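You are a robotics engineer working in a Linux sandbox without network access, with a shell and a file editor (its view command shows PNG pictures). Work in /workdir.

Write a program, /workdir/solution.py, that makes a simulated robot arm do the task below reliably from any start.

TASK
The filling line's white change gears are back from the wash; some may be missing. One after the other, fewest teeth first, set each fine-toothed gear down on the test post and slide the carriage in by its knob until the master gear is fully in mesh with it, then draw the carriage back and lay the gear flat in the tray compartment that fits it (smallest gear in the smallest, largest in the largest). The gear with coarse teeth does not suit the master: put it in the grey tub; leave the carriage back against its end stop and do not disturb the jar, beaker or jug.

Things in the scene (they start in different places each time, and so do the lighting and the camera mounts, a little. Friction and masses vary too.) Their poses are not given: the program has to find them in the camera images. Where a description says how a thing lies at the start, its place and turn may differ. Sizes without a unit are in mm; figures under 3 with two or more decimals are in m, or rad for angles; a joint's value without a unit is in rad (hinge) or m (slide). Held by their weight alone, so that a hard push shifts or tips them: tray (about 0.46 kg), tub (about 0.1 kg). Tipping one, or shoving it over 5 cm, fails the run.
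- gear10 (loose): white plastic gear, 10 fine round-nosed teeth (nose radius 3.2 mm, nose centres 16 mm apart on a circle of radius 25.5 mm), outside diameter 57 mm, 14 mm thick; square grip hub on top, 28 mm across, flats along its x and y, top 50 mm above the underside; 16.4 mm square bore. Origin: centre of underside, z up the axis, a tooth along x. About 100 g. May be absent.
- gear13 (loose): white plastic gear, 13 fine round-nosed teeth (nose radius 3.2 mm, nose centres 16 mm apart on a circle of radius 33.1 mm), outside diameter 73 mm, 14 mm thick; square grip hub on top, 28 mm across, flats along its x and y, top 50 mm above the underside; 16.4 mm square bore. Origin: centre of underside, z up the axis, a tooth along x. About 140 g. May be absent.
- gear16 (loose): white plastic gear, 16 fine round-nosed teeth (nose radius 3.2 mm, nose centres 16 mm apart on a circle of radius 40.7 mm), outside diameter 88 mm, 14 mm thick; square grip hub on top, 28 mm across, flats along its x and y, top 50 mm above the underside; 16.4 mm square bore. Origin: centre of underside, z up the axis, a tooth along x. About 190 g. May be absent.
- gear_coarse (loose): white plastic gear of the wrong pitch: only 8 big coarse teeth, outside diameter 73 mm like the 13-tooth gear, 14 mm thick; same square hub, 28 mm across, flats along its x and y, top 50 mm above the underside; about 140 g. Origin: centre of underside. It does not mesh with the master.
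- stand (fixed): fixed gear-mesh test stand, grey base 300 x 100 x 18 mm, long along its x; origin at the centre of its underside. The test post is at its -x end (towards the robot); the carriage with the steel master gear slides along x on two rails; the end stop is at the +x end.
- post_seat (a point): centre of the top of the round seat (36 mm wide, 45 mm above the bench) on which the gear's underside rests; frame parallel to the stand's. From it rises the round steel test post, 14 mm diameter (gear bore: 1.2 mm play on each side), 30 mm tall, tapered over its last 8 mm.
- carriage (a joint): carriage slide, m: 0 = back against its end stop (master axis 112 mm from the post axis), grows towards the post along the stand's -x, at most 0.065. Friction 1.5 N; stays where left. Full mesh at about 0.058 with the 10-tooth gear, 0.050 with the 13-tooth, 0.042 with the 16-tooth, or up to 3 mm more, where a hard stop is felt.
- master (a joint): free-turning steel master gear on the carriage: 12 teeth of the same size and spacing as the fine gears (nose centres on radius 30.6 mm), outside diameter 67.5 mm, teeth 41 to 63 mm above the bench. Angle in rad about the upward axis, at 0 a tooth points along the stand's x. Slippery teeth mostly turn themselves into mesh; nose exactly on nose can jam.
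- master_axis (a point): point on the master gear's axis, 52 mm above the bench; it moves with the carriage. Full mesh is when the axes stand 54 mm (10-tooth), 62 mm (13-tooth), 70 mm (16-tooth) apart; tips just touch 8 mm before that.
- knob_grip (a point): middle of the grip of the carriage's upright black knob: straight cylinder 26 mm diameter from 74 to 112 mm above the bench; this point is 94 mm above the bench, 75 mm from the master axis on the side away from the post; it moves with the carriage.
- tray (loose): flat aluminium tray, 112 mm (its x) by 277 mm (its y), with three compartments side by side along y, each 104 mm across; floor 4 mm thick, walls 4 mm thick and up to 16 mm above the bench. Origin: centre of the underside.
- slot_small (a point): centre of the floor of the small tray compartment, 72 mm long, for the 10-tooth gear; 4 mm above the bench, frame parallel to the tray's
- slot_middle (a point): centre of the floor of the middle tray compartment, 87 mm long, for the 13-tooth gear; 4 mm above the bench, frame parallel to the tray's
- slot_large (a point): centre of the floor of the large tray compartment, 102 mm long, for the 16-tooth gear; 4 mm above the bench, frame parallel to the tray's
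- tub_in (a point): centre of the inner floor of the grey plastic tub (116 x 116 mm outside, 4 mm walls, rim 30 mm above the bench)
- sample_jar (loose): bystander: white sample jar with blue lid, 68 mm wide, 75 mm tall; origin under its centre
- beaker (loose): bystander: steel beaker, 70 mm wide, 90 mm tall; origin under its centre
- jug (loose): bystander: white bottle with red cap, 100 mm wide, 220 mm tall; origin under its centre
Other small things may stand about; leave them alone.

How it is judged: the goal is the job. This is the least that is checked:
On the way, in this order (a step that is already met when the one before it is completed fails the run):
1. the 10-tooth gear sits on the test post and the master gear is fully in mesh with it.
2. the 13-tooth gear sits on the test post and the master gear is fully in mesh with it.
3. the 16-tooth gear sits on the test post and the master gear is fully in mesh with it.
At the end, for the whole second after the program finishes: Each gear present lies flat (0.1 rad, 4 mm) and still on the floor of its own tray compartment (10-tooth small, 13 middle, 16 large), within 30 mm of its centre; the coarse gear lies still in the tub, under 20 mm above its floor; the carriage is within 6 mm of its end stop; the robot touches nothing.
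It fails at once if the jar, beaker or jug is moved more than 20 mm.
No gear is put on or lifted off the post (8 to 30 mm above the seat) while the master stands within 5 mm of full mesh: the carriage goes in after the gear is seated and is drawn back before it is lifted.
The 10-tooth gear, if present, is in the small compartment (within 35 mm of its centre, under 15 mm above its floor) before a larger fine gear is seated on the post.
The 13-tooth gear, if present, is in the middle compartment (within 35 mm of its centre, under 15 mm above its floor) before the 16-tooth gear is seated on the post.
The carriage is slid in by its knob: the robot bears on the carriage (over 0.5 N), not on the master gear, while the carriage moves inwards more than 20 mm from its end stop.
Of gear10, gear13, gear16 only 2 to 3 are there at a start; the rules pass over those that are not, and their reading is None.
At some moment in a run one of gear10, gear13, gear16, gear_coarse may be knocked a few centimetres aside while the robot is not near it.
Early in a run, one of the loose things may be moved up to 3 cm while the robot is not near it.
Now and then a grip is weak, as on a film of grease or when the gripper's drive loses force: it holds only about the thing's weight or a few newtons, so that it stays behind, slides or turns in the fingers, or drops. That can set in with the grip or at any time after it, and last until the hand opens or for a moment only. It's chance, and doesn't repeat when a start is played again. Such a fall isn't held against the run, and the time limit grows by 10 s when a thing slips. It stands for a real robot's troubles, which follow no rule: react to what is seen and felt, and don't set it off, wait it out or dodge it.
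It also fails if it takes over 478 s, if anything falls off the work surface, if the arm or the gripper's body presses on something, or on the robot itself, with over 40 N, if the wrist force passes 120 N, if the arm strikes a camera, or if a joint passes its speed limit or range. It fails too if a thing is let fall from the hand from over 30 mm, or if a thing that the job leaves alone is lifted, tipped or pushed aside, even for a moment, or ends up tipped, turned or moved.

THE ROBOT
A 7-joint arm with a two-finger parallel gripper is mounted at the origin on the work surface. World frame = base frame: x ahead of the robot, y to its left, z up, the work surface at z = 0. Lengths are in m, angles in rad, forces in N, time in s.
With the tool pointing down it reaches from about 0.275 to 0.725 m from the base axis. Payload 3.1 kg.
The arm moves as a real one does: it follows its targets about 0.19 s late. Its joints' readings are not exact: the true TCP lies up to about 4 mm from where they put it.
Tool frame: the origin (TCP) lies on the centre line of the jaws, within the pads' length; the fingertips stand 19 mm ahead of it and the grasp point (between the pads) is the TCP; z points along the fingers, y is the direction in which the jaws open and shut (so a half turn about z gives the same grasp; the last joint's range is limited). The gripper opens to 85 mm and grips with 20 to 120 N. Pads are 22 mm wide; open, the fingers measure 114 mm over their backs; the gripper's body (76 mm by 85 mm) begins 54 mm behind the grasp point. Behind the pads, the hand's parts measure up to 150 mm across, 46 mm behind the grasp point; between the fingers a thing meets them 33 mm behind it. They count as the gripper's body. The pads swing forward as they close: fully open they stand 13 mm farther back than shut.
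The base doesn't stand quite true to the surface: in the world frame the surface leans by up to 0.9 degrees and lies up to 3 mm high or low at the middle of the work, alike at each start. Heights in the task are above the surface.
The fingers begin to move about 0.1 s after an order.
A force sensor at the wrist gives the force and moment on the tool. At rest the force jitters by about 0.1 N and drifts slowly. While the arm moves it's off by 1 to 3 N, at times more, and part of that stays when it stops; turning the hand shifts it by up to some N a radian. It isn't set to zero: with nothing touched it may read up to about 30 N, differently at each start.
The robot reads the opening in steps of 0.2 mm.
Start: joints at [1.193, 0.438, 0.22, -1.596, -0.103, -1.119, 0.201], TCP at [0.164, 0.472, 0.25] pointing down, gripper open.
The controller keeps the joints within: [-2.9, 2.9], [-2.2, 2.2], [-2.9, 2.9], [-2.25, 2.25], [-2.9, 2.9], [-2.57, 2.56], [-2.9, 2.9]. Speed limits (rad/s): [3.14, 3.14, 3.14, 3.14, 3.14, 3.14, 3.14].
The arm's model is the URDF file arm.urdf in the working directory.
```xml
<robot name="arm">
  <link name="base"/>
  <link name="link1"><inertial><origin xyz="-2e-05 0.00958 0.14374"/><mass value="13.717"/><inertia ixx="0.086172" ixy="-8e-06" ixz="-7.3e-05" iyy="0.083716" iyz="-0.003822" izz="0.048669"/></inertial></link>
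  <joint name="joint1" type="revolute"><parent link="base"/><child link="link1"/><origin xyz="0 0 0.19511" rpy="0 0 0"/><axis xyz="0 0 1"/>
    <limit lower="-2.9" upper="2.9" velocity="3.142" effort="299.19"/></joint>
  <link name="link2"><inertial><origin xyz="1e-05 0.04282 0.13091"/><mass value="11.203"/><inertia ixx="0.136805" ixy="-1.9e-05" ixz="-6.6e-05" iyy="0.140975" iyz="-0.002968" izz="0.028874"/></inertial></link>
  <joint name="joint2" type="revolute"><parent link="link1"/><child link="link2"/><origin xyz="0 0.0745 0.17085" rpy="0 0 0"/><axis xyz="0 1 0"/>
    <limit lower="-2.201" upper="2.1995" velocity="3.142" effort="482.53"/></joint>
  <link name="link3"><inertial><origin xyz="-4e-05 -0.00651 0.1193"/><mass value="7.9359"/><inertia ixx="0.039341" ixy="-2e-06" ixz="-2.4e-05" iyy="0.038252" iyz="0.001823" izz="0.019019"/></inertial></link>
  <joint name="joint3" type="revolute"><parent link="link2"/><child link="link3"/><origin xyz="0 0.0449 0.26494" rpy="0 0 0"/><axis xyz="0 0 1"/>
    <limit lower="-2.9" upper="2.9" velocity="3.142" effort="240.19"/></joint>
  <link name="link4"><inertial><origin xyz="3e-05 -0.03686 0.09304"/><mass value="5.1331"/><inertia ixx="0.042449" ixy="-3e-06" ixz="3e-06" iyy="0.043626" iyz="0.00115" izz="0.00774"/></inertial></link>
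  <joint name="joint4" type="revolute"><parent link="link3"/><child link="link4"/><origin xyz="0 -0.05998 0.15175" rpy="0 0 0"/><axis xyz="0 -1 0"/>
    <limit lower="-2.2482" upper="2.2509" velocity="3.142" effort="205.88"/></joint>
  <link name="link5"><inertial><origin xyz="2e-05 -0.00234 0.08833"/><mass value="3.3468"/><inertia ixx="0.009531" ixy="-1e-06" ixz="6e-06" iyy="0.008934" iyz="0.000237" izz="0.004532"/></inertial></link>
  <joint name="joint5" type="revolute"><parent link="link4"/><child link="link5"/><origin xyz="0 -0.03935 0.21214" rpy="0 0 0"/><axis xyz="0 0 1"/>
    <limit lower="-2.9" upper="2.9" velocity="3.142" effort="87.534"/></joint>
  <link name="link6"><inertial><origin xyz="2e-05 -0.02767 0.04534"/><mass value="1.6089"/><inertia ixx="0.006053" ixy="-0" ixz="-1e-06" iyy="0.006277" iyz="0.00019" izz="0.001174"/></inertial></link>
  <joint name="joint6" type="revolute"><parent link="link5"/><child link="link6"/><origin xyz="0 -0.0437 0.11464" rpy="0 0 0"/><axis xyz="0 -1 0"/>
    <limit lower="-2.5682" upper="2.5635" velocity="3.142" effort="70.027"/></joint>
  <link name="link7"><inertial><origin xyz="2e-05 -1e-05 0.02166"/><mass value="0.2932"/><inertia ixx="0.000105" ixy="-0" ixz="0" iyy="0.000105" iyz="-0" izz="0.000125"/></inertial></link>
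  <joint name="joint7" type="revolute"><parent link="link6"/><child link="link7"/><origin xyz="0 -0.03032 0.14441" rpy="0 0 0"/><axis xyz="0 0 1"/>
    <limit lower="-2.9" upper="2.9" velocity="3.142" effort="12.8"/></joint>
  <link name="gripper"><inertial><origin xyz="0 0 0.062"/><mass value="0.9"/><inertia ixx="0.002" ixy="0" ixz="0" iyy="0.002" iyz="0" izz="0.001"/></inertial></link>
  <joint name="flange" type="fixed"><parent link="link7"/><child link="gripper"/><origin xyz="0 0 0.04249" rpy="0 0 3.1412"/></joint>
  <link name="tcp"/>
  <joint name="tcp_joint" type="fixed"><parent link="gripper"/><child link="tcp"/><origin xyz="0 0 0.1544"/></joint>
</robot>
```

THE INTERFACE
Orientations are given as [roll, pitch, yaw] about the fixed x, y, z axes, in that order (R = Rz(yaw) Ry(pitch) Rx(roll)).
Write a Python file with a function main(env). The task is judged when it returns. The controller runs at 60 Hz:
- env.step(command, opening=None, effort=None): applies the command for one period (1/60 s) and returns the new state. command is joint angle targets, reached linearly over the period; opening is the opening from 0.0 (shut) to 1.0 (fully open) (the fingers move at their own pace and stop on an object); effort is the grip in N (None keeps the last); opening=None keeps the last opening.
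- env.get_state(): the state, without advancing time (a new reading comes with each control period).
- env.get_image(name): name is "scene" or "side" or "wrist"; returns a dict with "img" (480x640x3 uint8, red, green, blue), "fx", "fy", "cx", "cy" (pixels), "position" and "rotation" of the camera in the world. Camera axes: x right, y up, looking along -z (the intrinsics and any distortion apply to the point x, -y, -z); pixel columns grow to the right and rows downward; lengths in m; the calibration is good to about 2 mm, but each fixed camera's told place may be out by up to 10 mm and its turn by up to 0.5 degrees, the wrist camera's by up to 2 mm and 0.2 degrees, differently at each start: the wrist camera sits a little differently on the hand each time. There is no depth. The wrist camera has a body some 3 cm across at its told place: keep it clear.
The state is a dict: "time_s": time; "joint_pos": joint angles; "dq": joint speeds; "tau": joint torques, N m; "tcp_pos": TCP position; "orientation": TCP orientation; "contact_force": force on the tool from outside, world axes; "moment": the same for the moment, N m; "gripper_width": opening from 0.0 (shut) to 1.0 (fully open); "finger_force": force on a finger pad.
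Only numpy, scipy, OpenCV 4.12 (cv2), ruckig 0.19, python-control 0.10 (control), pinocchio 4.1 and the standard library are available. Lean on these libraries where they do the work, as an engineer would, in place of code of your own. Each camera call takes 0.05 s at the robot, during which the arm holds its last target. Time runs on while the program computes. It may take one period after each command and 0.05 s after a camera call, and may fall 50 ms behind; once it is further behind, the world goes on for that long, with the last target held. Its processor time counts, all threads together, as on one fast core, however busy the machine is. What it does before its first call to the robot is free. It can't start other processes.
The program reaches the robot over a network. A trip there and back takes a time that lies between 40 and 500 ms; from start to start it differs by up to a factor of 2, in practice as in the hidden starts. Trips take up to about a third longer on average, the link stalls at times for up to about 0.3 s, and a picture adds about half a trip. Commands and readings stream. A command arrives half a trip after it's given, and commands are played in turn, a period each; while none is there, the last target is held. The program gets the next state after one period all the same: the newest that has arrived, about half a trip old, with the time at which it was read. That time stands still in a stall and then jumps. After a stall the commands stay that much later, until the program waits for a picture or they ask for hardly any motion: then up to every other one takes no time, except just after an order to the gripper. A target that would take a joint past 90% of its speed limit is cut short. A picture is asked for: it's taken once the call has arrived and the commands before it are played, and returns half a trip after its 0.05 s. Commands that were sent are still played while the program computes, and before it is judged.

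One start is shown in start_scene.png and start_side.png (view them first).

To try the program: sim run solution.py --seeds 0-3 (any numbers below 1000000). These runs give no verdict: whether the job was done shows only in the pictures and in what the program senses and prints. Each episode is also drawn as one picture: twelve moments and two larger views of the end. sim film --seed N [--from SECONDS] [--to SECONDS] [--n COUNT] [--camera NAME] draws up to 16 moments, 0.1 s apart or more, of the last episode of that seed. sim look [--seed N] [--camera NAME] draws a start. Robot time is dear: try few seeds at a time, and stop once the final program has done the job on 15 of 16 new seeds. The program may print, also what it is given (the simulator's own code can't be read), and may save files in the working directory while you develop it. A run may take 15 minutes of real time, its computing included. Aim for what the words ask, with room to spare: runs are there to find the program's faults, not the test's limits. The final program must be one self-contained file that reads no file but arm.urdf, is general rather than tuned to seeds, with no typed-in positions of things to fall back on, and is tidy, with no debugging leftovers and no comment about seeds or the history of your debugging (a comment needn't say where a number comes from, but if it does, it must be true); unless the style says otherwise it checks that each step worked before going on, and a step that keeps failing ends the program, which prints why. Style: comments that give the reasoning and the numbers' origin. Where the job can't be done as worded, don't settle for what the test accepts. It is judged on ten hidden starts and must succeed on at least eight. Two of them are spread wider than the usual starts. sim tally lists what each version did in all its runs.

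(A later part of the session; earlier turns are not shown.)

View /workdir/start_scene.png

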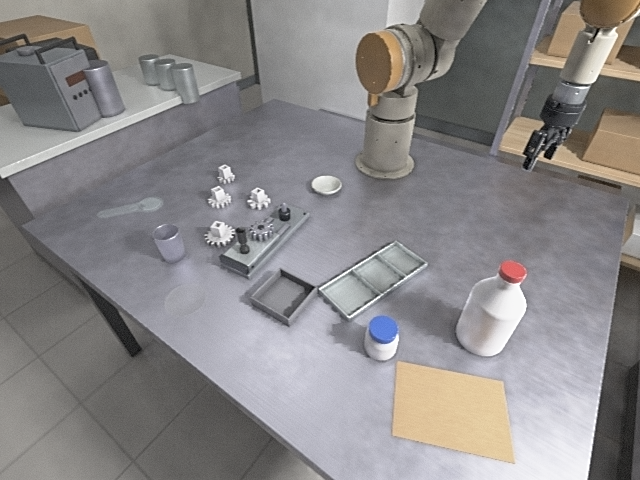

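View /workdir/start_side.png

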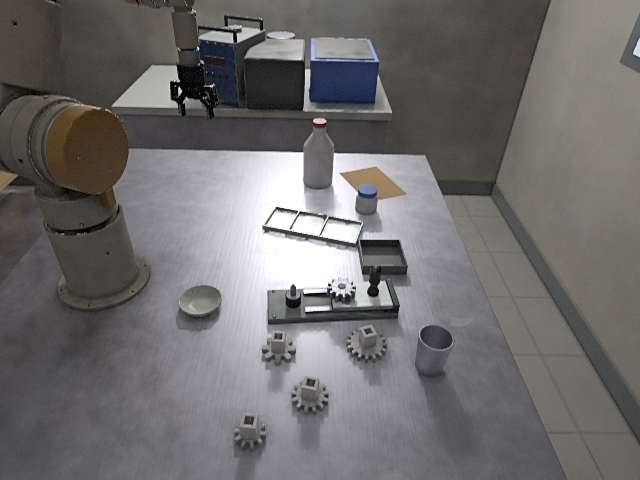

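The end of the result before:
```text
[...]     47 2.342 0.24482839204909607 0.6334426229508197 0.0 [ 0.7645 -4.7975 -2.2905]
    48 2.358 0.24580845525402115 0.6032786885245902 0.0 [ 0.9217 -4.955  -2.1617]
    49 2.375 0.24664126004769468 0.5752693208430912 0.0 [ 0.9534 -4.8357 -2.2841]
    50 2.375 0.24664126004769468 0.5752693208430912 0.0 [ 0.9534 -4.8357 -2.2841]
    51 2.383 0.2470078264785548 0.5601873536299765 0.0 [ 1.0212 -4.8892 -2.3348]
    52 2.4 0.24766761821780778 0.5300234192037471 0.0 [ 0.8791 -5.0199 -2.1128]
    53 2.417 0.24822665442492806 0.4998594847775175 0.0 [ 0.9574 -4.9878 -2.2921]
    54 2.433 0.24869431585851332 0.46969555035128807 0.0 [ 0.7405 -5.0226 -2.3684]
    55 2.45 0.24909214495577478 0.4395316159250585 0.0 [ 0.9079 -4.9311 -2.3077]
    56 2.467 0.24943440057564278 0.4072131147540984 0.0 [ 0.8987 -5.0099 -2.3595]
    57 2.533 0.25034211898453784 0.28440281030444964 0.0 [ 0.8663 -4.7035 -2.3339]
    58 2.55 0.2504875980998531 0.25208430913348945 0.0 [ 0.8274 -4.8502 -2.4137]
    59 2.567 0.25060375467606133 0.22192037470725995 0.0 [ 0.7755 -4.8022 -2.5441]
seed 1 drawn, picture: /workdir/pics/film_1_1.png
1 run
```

```bash
cd /workdir; mkdir -p dev/data; cat > dev/p1.py <<'E'
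import numpy as np, time, pickle, pinocchio as pin, ruckig, glob
from scipy.spatial.transform import Rotation as Rot
M=pin.buildModelFromUrdf('arm.urdf'); D=M.createData(); F=M.getFrameId('tcp')
def fk(q):
    pin.framesForwardKinematics(M,D,q); return D.oMf[F].copy()
def ik(q,p,yaw):
    R=Rot.from_euler('xyz',[np.pi,0,yaw]).as_matrix(); q=q.copy()
    for k in range(4):
        T=fk(q); e=np.r_[p-T.translation,pin.log3(R@T.rotation.T)]
        J=pin.computeFrameJacobian(M,D,q,F,pin.LOCAL_WORLD_ALIGNED)
        J=np.vstack([J,np.eye(7)[2]]); e=np.r_[e,np.clip(-q[2],-.001,.001)]
        q+=np.linalg.solve(J.T@J+1e-6*np.eye(7),J.T@e)
    return q
class A:
    def __init__(s,env):
        s.env=env; st=env.get_state(); s.q=np.array(st['joint_pos']); s.x=np.r_[st['tcp_pos'],st['orientation'][2]]; s.log=[]
    def go(s,x,o=None):
        r=ruckig.Ruckig(4,1/60); i=ruckig.InputParameter(4); i.current_position=list(s.x); i.target_position=list(x)
        i.max_velocity=[.3,.3,.3,1.5]; i.max_acceleration=[.8,.8,.8,4]; i.max_jerk=[5,5,5,25]; i.synchronization=ruckig.Synchronization.Phase
        t=ruckig.Trajectory(4); r.calculate(i,t)
        for k in range(1,int(t.duration*60)+2):
            s.x=np.array(t.at_time(min(k/60,t.duration))[0]); s.q=ik(s.q,s.x[:3],s.x[3]); s.env.step(s.q,opening=o)
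    def pic(s,n='wrist'):
        for k in range(40): s.env.step(s.q)
        d=s.env.get_image(n); d['st']=s.env.get_state(); d['x']=s.x.copy(); d['q']=s.q.copy(); d['name']=n; s.log.append(d)
        if n=='wrist':
            T=fk(s.q); Rc=Rot.from_euler('xyz',d['rotation']).as_matrix(); T2=fk(d['st']['joint_pos'])
            print(np.round(s.x,3),np.round(s.q,2),np.round(1000*T.rotation.T@(d['position']-T.translation),2),np.round(Rot.from_matrix(T.rotation.T@Rc).as_euler('xyz'),4),np.round(1000*(d['st']['tcp_pos']-s.x[:3]),2),np.round(1000*T2.rotation.T@(d['position']-T2.translation),2),d['st']['time_s'])
def main(env):
    np.set_printoptions(suppress=True,linewidth=200)
    a=A(env); a.pic('scene'); a.pic('side')
    a.go(a.x+[0,0,.09,0])
    for b in [.65,.2,-.2,-.65]:
        a.go([.54*np.cos(b),.54*np.sin(b),.34,b]); a.pic()
    a.go([.48,-.27,.17,-.5]); a.pic()
    a.go([.48,-.27,.17,1.0]); a.pic()
    for y in [1.5,0,-1.5]:
        a.go([.45,-.08,.17,y]); a.pic()
    a.go([.6,-.08,.17,-1.5]); a.pic()
    a.go([.6,.08,.17,0],o=.4); a.pic()
    a.go([.45,.18,.25,0],o=0); a.pic()
    pickle.dump(a.log,open('dev/data/s%.0f.pkl'%(a.log[0]['fx']*1000),'wb')); print(a.log[0]['fx'])
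E
sim run dev/p1.py --seeds 0,1,6; ls dev/data
```

```text
seed 0: ran (37.18 s)
  peaks (forces smoothed over 0.04 s; joint_speed as a share of its limit): {'wrist_N': 1.53, 'joint_speed': 0.48}
  printed:
    [0.43  0.327 0.34  0.65 ] [ 0.75  0.54 -0.   -1.16 -0.   -1.44  0.1 ] [  80.01  -18.26 -124.36] [ 2.8214 -0.0015  1.5702] [-0.19  0.18 -0.03] [  80.04  -18.03 -124.38] 6.1417
    [0.529 0.107 0.34  0.2  ] [ 0.3   0.54  0.   -1.16 -0.   -1.44  0.1 ] [  79.97  -17.42 -124.43] [ 2.8215 -0.0009  1.5719] [-0.05 -0.13  0.02] [  80.04  -17.59 -124.41] 8.8333
    [ 0.529 -0.107  0.34  -0.2  ] [-0.1   0.54  0.   -1.16 -0.   -1.44  0.1 ] [  80.11  -17.99 -124.37] [ 2.8216 -0.001   1.5704] [0.04 0.03 0.01] [  80.1   -17.9  -124.36] 11.4417
    [ 0.43  -0.327  0.34  -0.65 ] [-0.55  0.54  0.   -1.16 -0.   -1.44  0.1 ] [  80.12  -17.92 -124.36] [ 2.8215 -0.0009  1.5705] [ 0.03 -0.01  0.01] [  80.1   -17.85 -124.36] 14.1167
    [ 0.48 -0.27  0.17 -0.5 ] [-0.41  0.71 -0.   -1.42 -0.   -1.02  0.09] [  80.24  -17.56 -124.59] [ 2.8218 -0.0009  1.571 ] [-0.03 -0.19  0.1 ] [  80.2   -17.68 -124.49] 16.5583
    [ 0.48 -0.27  0.17  1.  ] [-0.41  0.71  0.   -1.42 -0.   -1.02 -1.41] [  80.16  -17.65 -124.36] [ 2.8216 -0.0011  1.5713] [ 0.01  0.04 -0.  ] [  80.13  -17.64 -124.34] 19.4417
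    [ 0.45 -0.08  0.17  1.5 ] [-0.06  0.52 -0.   -1.77  0.   -0.85 -1.56] [  79.73  -17.64 -124.33] [ 2.8213 -0.0012  1.5721] [-0.09 -0.25  0.03] [  79.96  -17.61 -124.31] 22.0583
    [ 0.45 -0.08  0.17 -0.  ] [-0.06  0.52 -0.   -1.77 -0.   -0.85 -0.06] [  80.07  -17.49 -124.37] [ 2.8215 -0.001   1.5714] [ 0.02  0.06 -0.01] [  80.05  -17.43 -124.38] 25.0167
    [ 0.45 -0.08  0.17 -1.5 ] [-0.06  0.52 -0.   -1.77 -0.   -0.85  1.44] [  80.07  -17.68 -124.32] [ 2.8214 -0.0011  1.571 ] [ 0.02  0.08 -0.02] [  80.13  -17.66 -124.34] 27.875
    [ 0.6  -0.08  0.17 -1.5 ] [-0.04  0.83  0.   -1.18 -0.   -1.14  1.46] [  79.62  -17.52 -124.43] [ 2.8206 -0.0014  1.5707] [-0.06  0.6  -0.27] [  80.12  -17.46 -124.78] 30.3167
    [ 0.6   0.08  0.17 -0.  ] [ 0.22  0.83 -0.   -1.18 -0.   -1.14  0.22] [  80.15  -17.29 -124.34] [ 2.8214 -0.0013  1.572 ] [ 0.07 -0.44  0.04] [  80.09  -17.7  -124.3 ] 33.2083
    [ 0.45  0.18  0.25 -0.  ] [ 0.49  0.47 -0.   -1.56 -0.   -1.11  0.49] [  80.49  -16.83 -124.29] [ 2.8218 -0.0004  1.5724] [ 0.21 -0.63  0.07] [  80.31  -17.44 -124.2 ] 35.65
    365.1281851142612
seed 1: ran (35.13 s)
  peaks (forces smoothed over 0.04 s; joint_speed as a share of its limit): {'wrist_N': 1.65, 'joint_speed': 0.48}
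  printed:
    [0.43  0.327 0.34  0.65 ] [ 0.75  0.54  0.   -1.16 -0.   -1.44  0.1 ] [  80.    -18.03 -124.37] [ 2.8214 -0.0014  1.5706] [-0.11  0.05 -0.01] [  80.06  -17.96 -124.38] 5.8083
    [0.529 0.107 0.34  0.2  ] [ 0.3   0.54  0.   -1.16 -0.   -1.44  0.1 ] [  80.05  -17.93 -124.36] [ 2.8215 -0.0014  1.571 ] [-0.06  0.08 -0.01] [  80.09  -17.89 -124.37] 8.35
    [ 0.529 -0.107  0.34  -0.2  ] [-0.1   0.54  0.   -1.16 -0.   -1.44  0.1 ] [  80.05  -17.96 -124.35] [ 2.8215 -0.0014  1.5708] [-0.02  0.11 -0.01] [  80.09  -17.9  -124.36] 10.825
    [ 0.43  -0.327  0.34  -0.65 ] [-0.55  0.54 -0.   -1.16 -0.   -1.44  0.1 ] [  80.06  -17.84 -124.41] [ 2.8216 -0.0007  1.5708] [-0.09 -0.09  0.04] [  80.09  -17.91 -124.37] 13.2917
    [ 0.48 -0.27  0.17 -0.5 ] [-0.41  0.71  0.   -1.42 -0.   -1.02  0.09] [  80.28  -17.85 -124.51] [ 2.8218 -0.0012  1.5705] [ 0.23  0.17 -0.  ] [  80.18  -17.54 -124.5 ] 15.6583
    [ 0.48 -0.27  0.17  1.  ] [-0.41  0.71  0.   -1.42  0.   -1.02 -1.41] [  80.23  -17.65 -124.34] [ 2.8217 -0.0012  1.5712] [ 0.07  0.12 -0.03] [  80.12  -17.64 -124.35] 18.45
    [ 0.45 -0.08  0.17  1.5 ] [-0.06  0.52  0.   -1.77 -0.   -0.85 -1.56] [  79.54  -17.65 -124.33] [ 2.8211 -0.0012  1.5725] [-0.15 -0.43  0.06] [  79.92  -17.6  -124.3 ] 20.8583
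    [ 0.45 -0.08  0.17 -0.  ] [-0.06  0.52  0.   -1.77 -0.   -0.85 -0.06] [  80.12  -17.64 -124.35] [ 2.8215 -0.0012  1.5711] [-0.02 -0.01 -0.  ] [  80.13  -17.65 -124.35] 23.5583
    [ 0.45 -0.08  0.17 -1.5 ] [-0.06  0.52 -0.   -1.77 -0.   -0.85  1.44] [  79.93  -17.76 -124.28] [ 2.8212 -0.0012  1.5708] [ 0.06  0.21 -0.04] [  80.11  -17.66 -124.34] 26.2833
    [ 0.6  -0.08  0.17 -1.5 ] [-0.04  0.83  0.   -1.18 -0.   -1.14  1.46] [  79.51  -17.75 -124.18] [ 2.8204 -0.0013  1.5705] [ 0.09  0.67 -0.14] [  80.06  -17.58 -124.39] 28.6083
    [ 0.6   0.08  0.17 -0.  ] [ 0.22  0.83 -0.   -1.18 -0.   -1.14  0.22] [  80.17  -17.04 -124.37] [ 2.8215 -0.0011  1.5723] [-0.05  0.07  0.01] [  80.21  -17.   -124.36] 31.3667
    [ 0.45  0.18  0.25 -0.  ] [ 0.49  0.47  0.   -1.56 -0.   -1.11  0.49] [  80.36  -17.28 -124.29] [ 2.8217 -0.0007  1.5716] [ 0.14 -0.23  0.  ] [  80.24  -17.47 -124.27] 33.625
    365.1281851142612
seed 6: ran (39.34 s)
  peaks (forces smoothed over 0.04 s; joint_speed as a share of its limit): {'wrist_N': 1.58, 'joint_speed': 0.48}
  printed:
    [0.43  0.327 0.34  0.65 ] [ 0.75  0.54 -0.   -1.16 -0.   -1.44  0.1 ] [  80.03  -18.08 -124.38] [ 2.8215 -0.0011  1.5703] [-0.04  0.03  0.  ] [  80.05  -18.01 -124.38] 6.55
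    [0.529 0.107 0.34  0.2  ] [ 0.3   0.54  0.   -1.16 -0.   -1.44  0.1 ] [  79.96  -17.61 -124.42] [ 2.8215 -0.0012  1.5717] [-0.07 -0.18  0.03] [  80.05  -17.85 -124.38] 9.325
    [ 0.529 -0.107  0.34  -0.2  ] [-0.1   0.54  0.   -1.16 -0.   -1.44  0.1 ] [  80.12  -18.09 -124.34] [ 2.8215 -0.0012  1.5704] [ 0.07  0.16 -0.02] [  80.09  -17.9  -124.36] 12.0417
    [ 0.43  -0.327  0.34  -0.65 ] [-0.55  0.54  0.   -1.16 -0.   -1.44  0.1 ] [  80.13  -18.02 -124.33] [ 2.8215 -0.0012  1.5705] [-0.09 -0.1   0.04] [  80.14  -18.14 -124.3 ] 15.025
    [ 0.48 -0.27  0.17 -0.5 ] [-0.41  0.71  0.   -1.42 -0.   -1.02  0.09] [  80.16  -17.42 -124.51] [ 2.8217 -0.0007  1.5713] [-0.1  -0.21  0.06] [  80.16  -17.6  -124.45] 17.85
    [ 0.48 -0.27  0.17  1.  ] [-0.41  0.71  0.   -1.42 -0.   -1.02 -1.41] [  79.95  -17.64 -124.36] [ 2.821  -0.0011  1.5712] [-0.11 -0.2   0.05] [  80.13  -17.64 -124.34] 20.975
    [ 0.45 -0.08  0.17  1.5 ] [-0.06  0.52 -0.   -1.77 -0.   -0.85 -1.56] [  80.05  -17.62 -124.32] [ 2.8216 -0.0012  1.5716] [-0.01  0.03 -0.02] [  80.04  -17.62 -124.32] 23.6917
    [ 0.45 -0.08  0.17 -0.  ] [-0.06  0.52 -0.   -1.77 -0.   -0.85 -0.06] [  80.12  -17.68 -124.33] [ 2.8215 -0.0013  1.5712] [-0.01  0.05 -0.01] [  80.13  -17.65 -124.34] 26.65
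    [ 0.45 -0.08  0.17 -1.5 ] [-0.06  0.52 -0.   -1.77 -0.   -0.85  1.44] [  80.1   -17.62 -124.32] [ 2.8213 -0.0011  1.5713] [-0.02  0.05 -0.01] [  80.13  -17.65 -124.35] 29.625
    [ 0.6  -0.08  0.17 -1.5 ] [-0.04  0.83  0.   -1.18 -0.   -1.14  1.46] [  79.46  -17.82 -124.17] [ 2.8203 -0.0015  1.5704] [ 0.17  0.61 -0.14] [  80.    -17.55 -124.36] 32.225
    [ 0.6   0.08  0.17 -0.  ] [ 0.22  0.83 -0.   -1.18 -0.   -1.14  0.22] [  80.2   -17.04 -124.39] [ 2.8215 -0.0007  1.572 ] [ 0.   -0.02  0.05] [  80.21  -16.99 -124.33] 35.225
    [ 0.45  0.18  0.25 -0.  ] [ 0.49  0.47 -0.   -1.56 -0.   -1.11  0.49] [  80.42  -16.87 -124.34] [ 2.8218 -0.0004  1.5724] [ 0.09 -0.16  0.02] [  80.35  -17.   -124.32] 37.8083
    365.1281851142612
seed 0 drawn, picture: /workdir/pics/film_4_0.png
seed 1 drawn, picture: /workdir/pics/film_4_1.png
seed 6 drawn, picture: /workdir/pics/film_4_6.png
3 run
s365128.pkl
```

```bash
cd /workdir; mv dev/data/s365128.pkl dev/data/a6.pkl; cat > dev/mont.py <<'E'
import cv2,numpy as np
def mont(I,n,path,scale=1):
    I=[i if i.ndim==3 else cv2.cvtColor(i,cv2.COLOR_GRAY2BGR) for i in I]
    while len(I)%n: I.append(np.zeros_like(I[0]))
    m=np.vstack([np.hstack(I[k:k+n]) for k in range(0,len(I),n)])
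    cv2.imwrite(path,cv2.resize(m,None,fx=scale,fy=scale,interpolation=cv2.INTER_AREA) if scale!=1 else m)
E
cd dev; python -c "
import pickle;from mont import *
L=pickle.load(open('data/a6.pkl','rb'))
I=[d['img'][...,::-1] for d in L]
print(L[0]['position'],L[1]['position'],L[2]['fx'],L[2]['cx'],L[2]['cy'])
mont(I[2:8],3,'m.png');mont(I[8:],3,'m2.png')"
```

View /workdir/dev/m.png

View /workdir/dev/m2.png

```text
[1.1015448  0.47877938 0.74083736] [ 0.51123986 -0.87390688  0.76055011] 331.04684620515224 315.2821227089975 235.63733595818468
```

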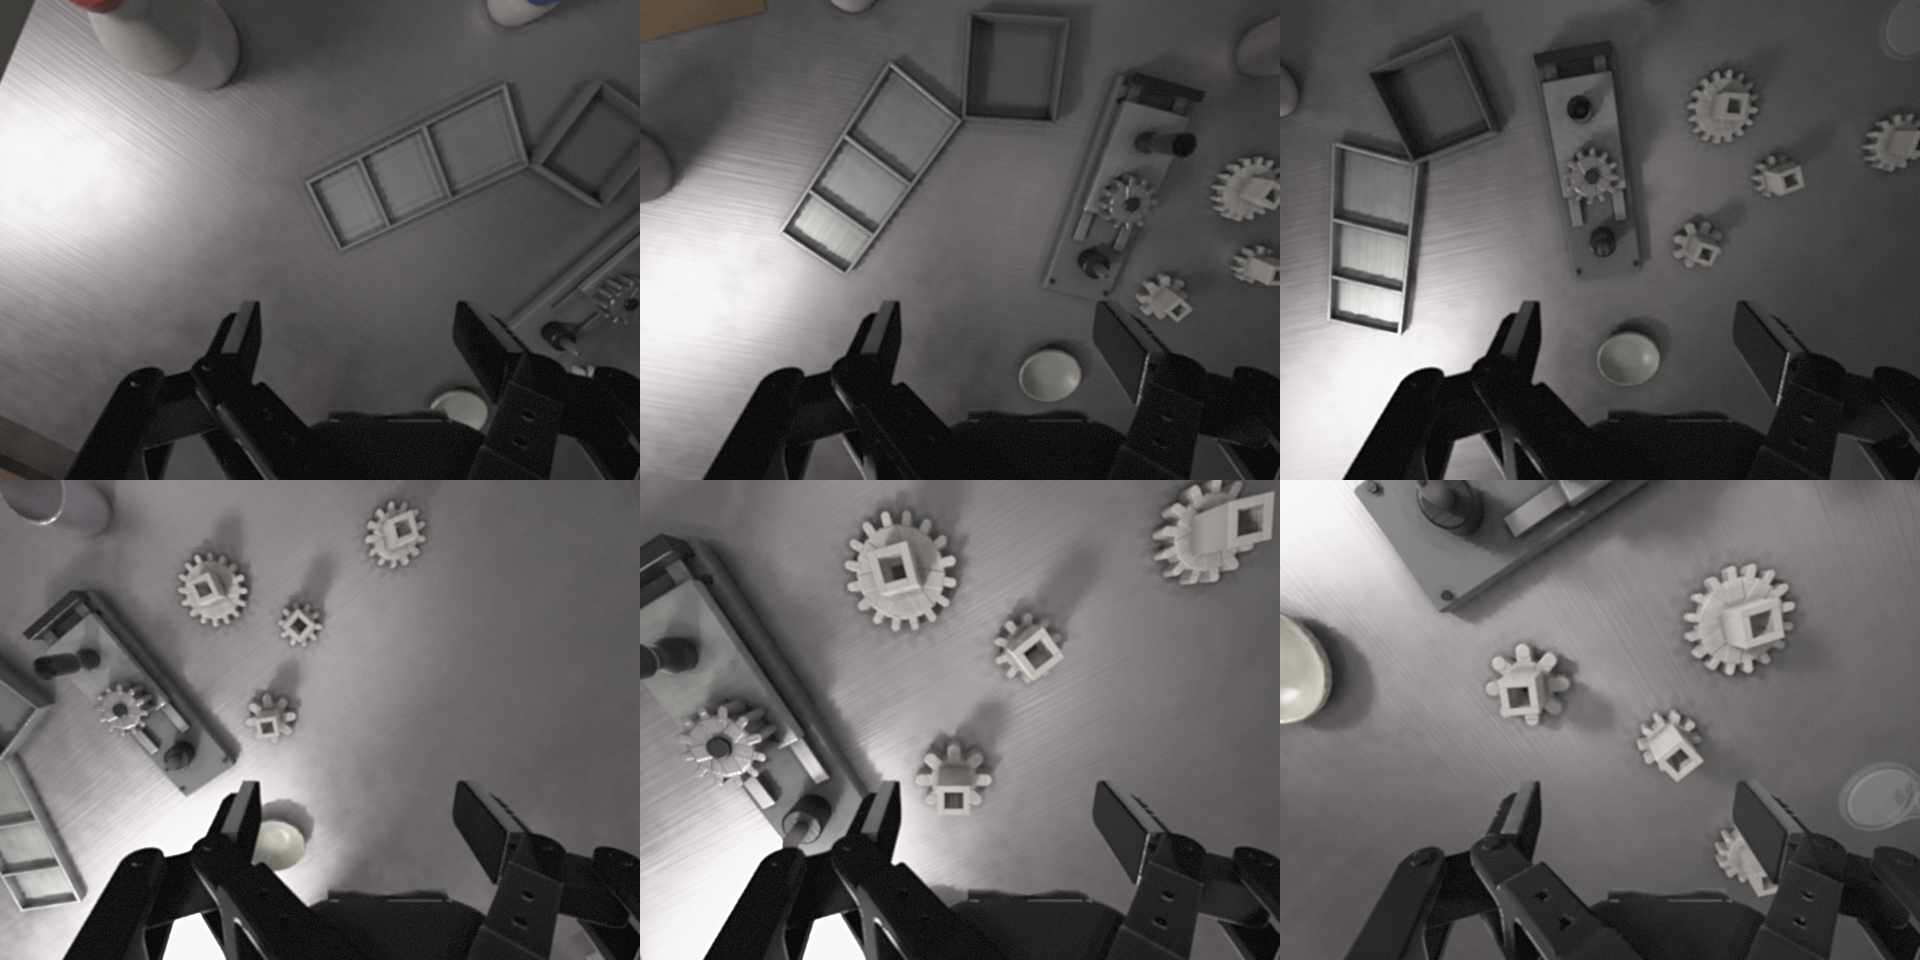

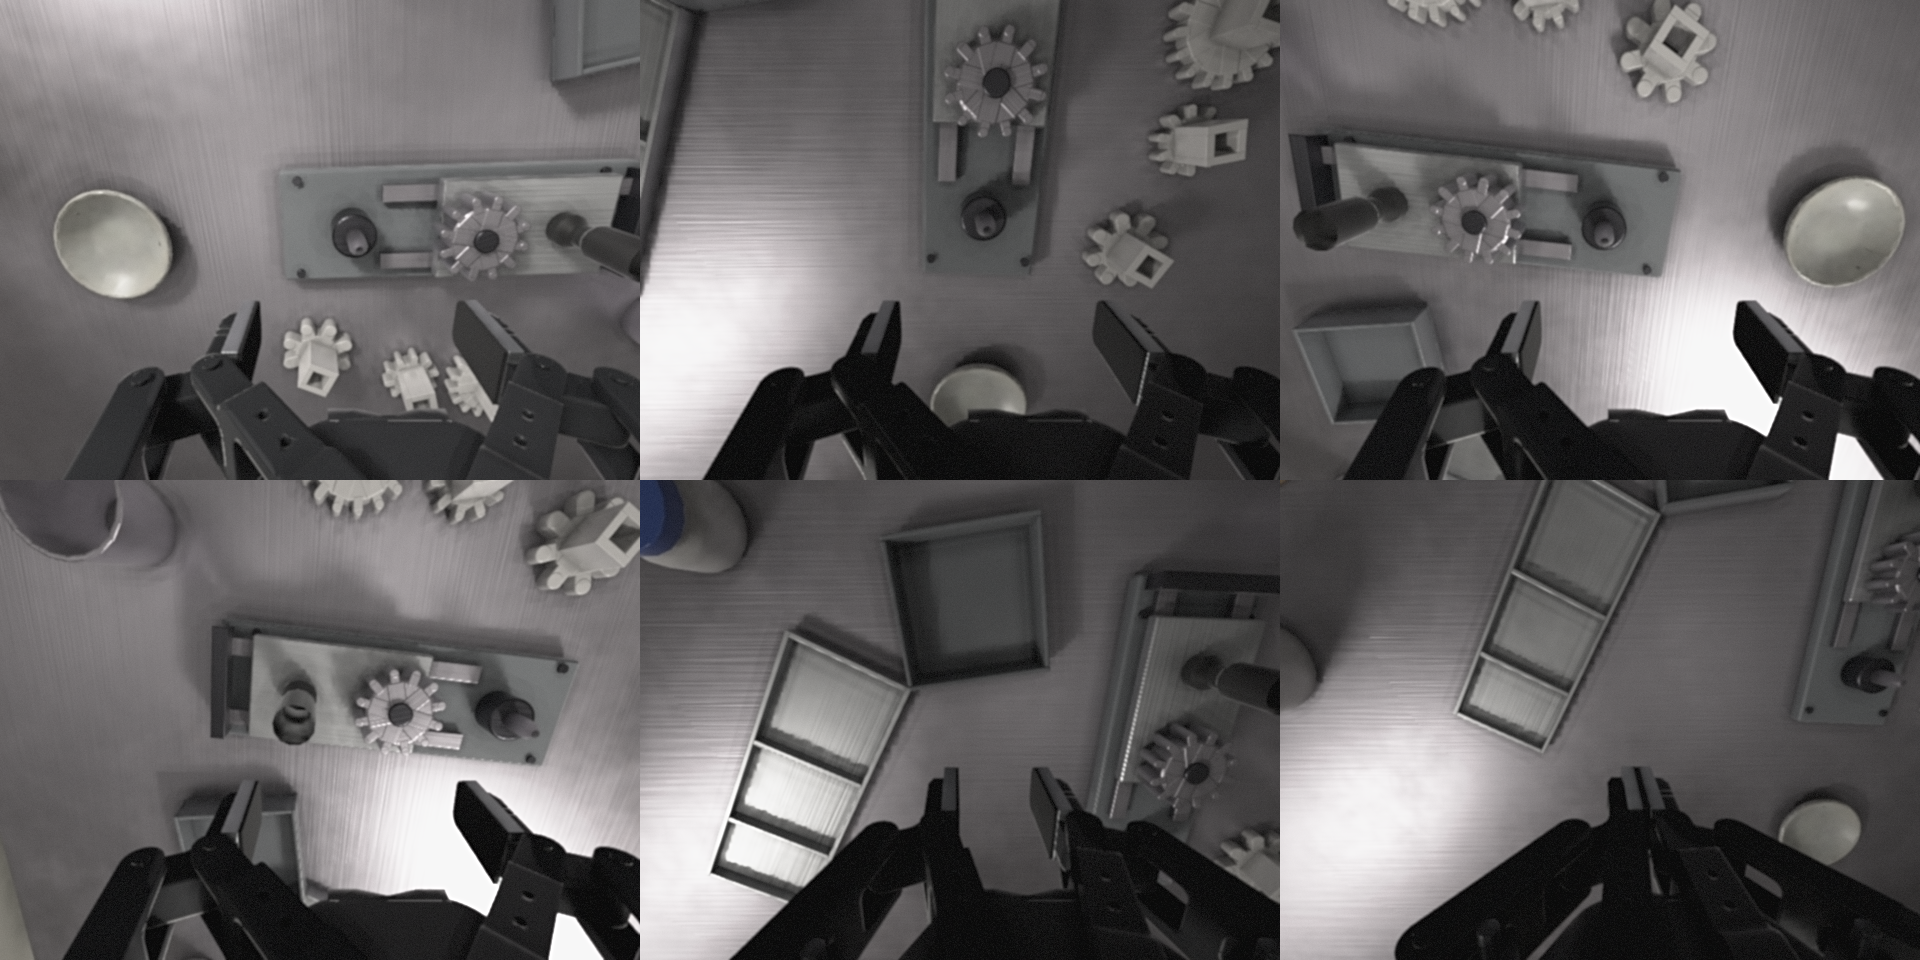

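```bash
cd /workdir; rm pics/*; for s in $(seq 10 29); do sim look --seed $s >/dev/null; done; cd dev; python -c "
import glob,os;from mont import *
I=[cv2.imread(f)[120:440,90:600] for f in sorted(glob.glob('../pics/look*'),key=os.path.getmtime)]
mont(I,4,'m.png')"; cd ..
python - <<'E'
s=open('dev/p1.py').read()
s=s[:s.index("    for b in [.65")]+'''    for b in [.85,.42,0,-.42,-.85]:
        a.go([.54*np.cos(b),.54*np.sin(b),.34,b+np.pi/2]); a.pic()
    a.go([.47,-.3,.13,1.0]); a.pic()
    for y in [1.5,0,-1.5]:
        a.go([.47,-.08,.14,y]); a.pic()
    a.go([.58,-.08,.14,-1.5]); a.pic()
    pickle.dump(a.log,open('dev/data/b%.0f.pkl'%(a.log[0]['position'][0]*1e5),'wb')); print(a.log[0]['position'])
'''
s=s.replace("if n=='wrist':","if 0:")
open('dev/p2.py','w').write(s)
E
sim run dev/p2.py --seeds 0-4
```

View /workdir/dev/m.png

```text
seed 0: ran (31.56 s)
  peaks (forces smoothed over 0.04 s; joint_speed as a share of its limit): {'wrist_N': 1.66, 'joint_speed': 0.63}
  printed:
    [1.09894696 0.481162   0.74888084]
seed 1: ran (29.79 s)
  peaks (forces smoothed over 0.04 s; joint_speed as a share of its limit): {'wrist_N': 1.67, 'joint_speed': 0.63}
  printed:
    [1.10343855 0.46116505 0.70655372]
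seed 2: ran (32.67 s)
  peaks (forces smoothed over 0.04 s; joint_speed as a share of its limit): {'wrist_N': 1.68, 'joint_speed': 0.63}
  printed:
    [1.11695961 0.49064867 0.7307259 ]
seed 3: ran (31.3 s)
  peaks (forces smoothed over 0.04 s; joint_speed as a share of its limit): {'wrist_N': 2.56, 'joint_speed': 0.63}
  printed:
    [1.11748614 0.47610237 0.73220448]
seed 4: ran (31.92 s)
  peaks (forces smoothed over 0.04 s; joint_speed as a share of its limit): {'wrist_N': 1.85, 'joint_speed': 0.63}
  printed:
    [1.11463245 0.4999544  0.73541167]
seed 0 drawn, picture: /workdir/pics/film_9_0.png
seed 1 drawn, picture: /workdir/pics/film_9_1.png
seed 2 drawn, picture: /workdir/pics/film_9_2.png
seed 3 drawn, picture: /workdir/pics/film_9_3.png
seed 4 drawn, picture: /workdir/pics/film_9_4.png
5 run
```

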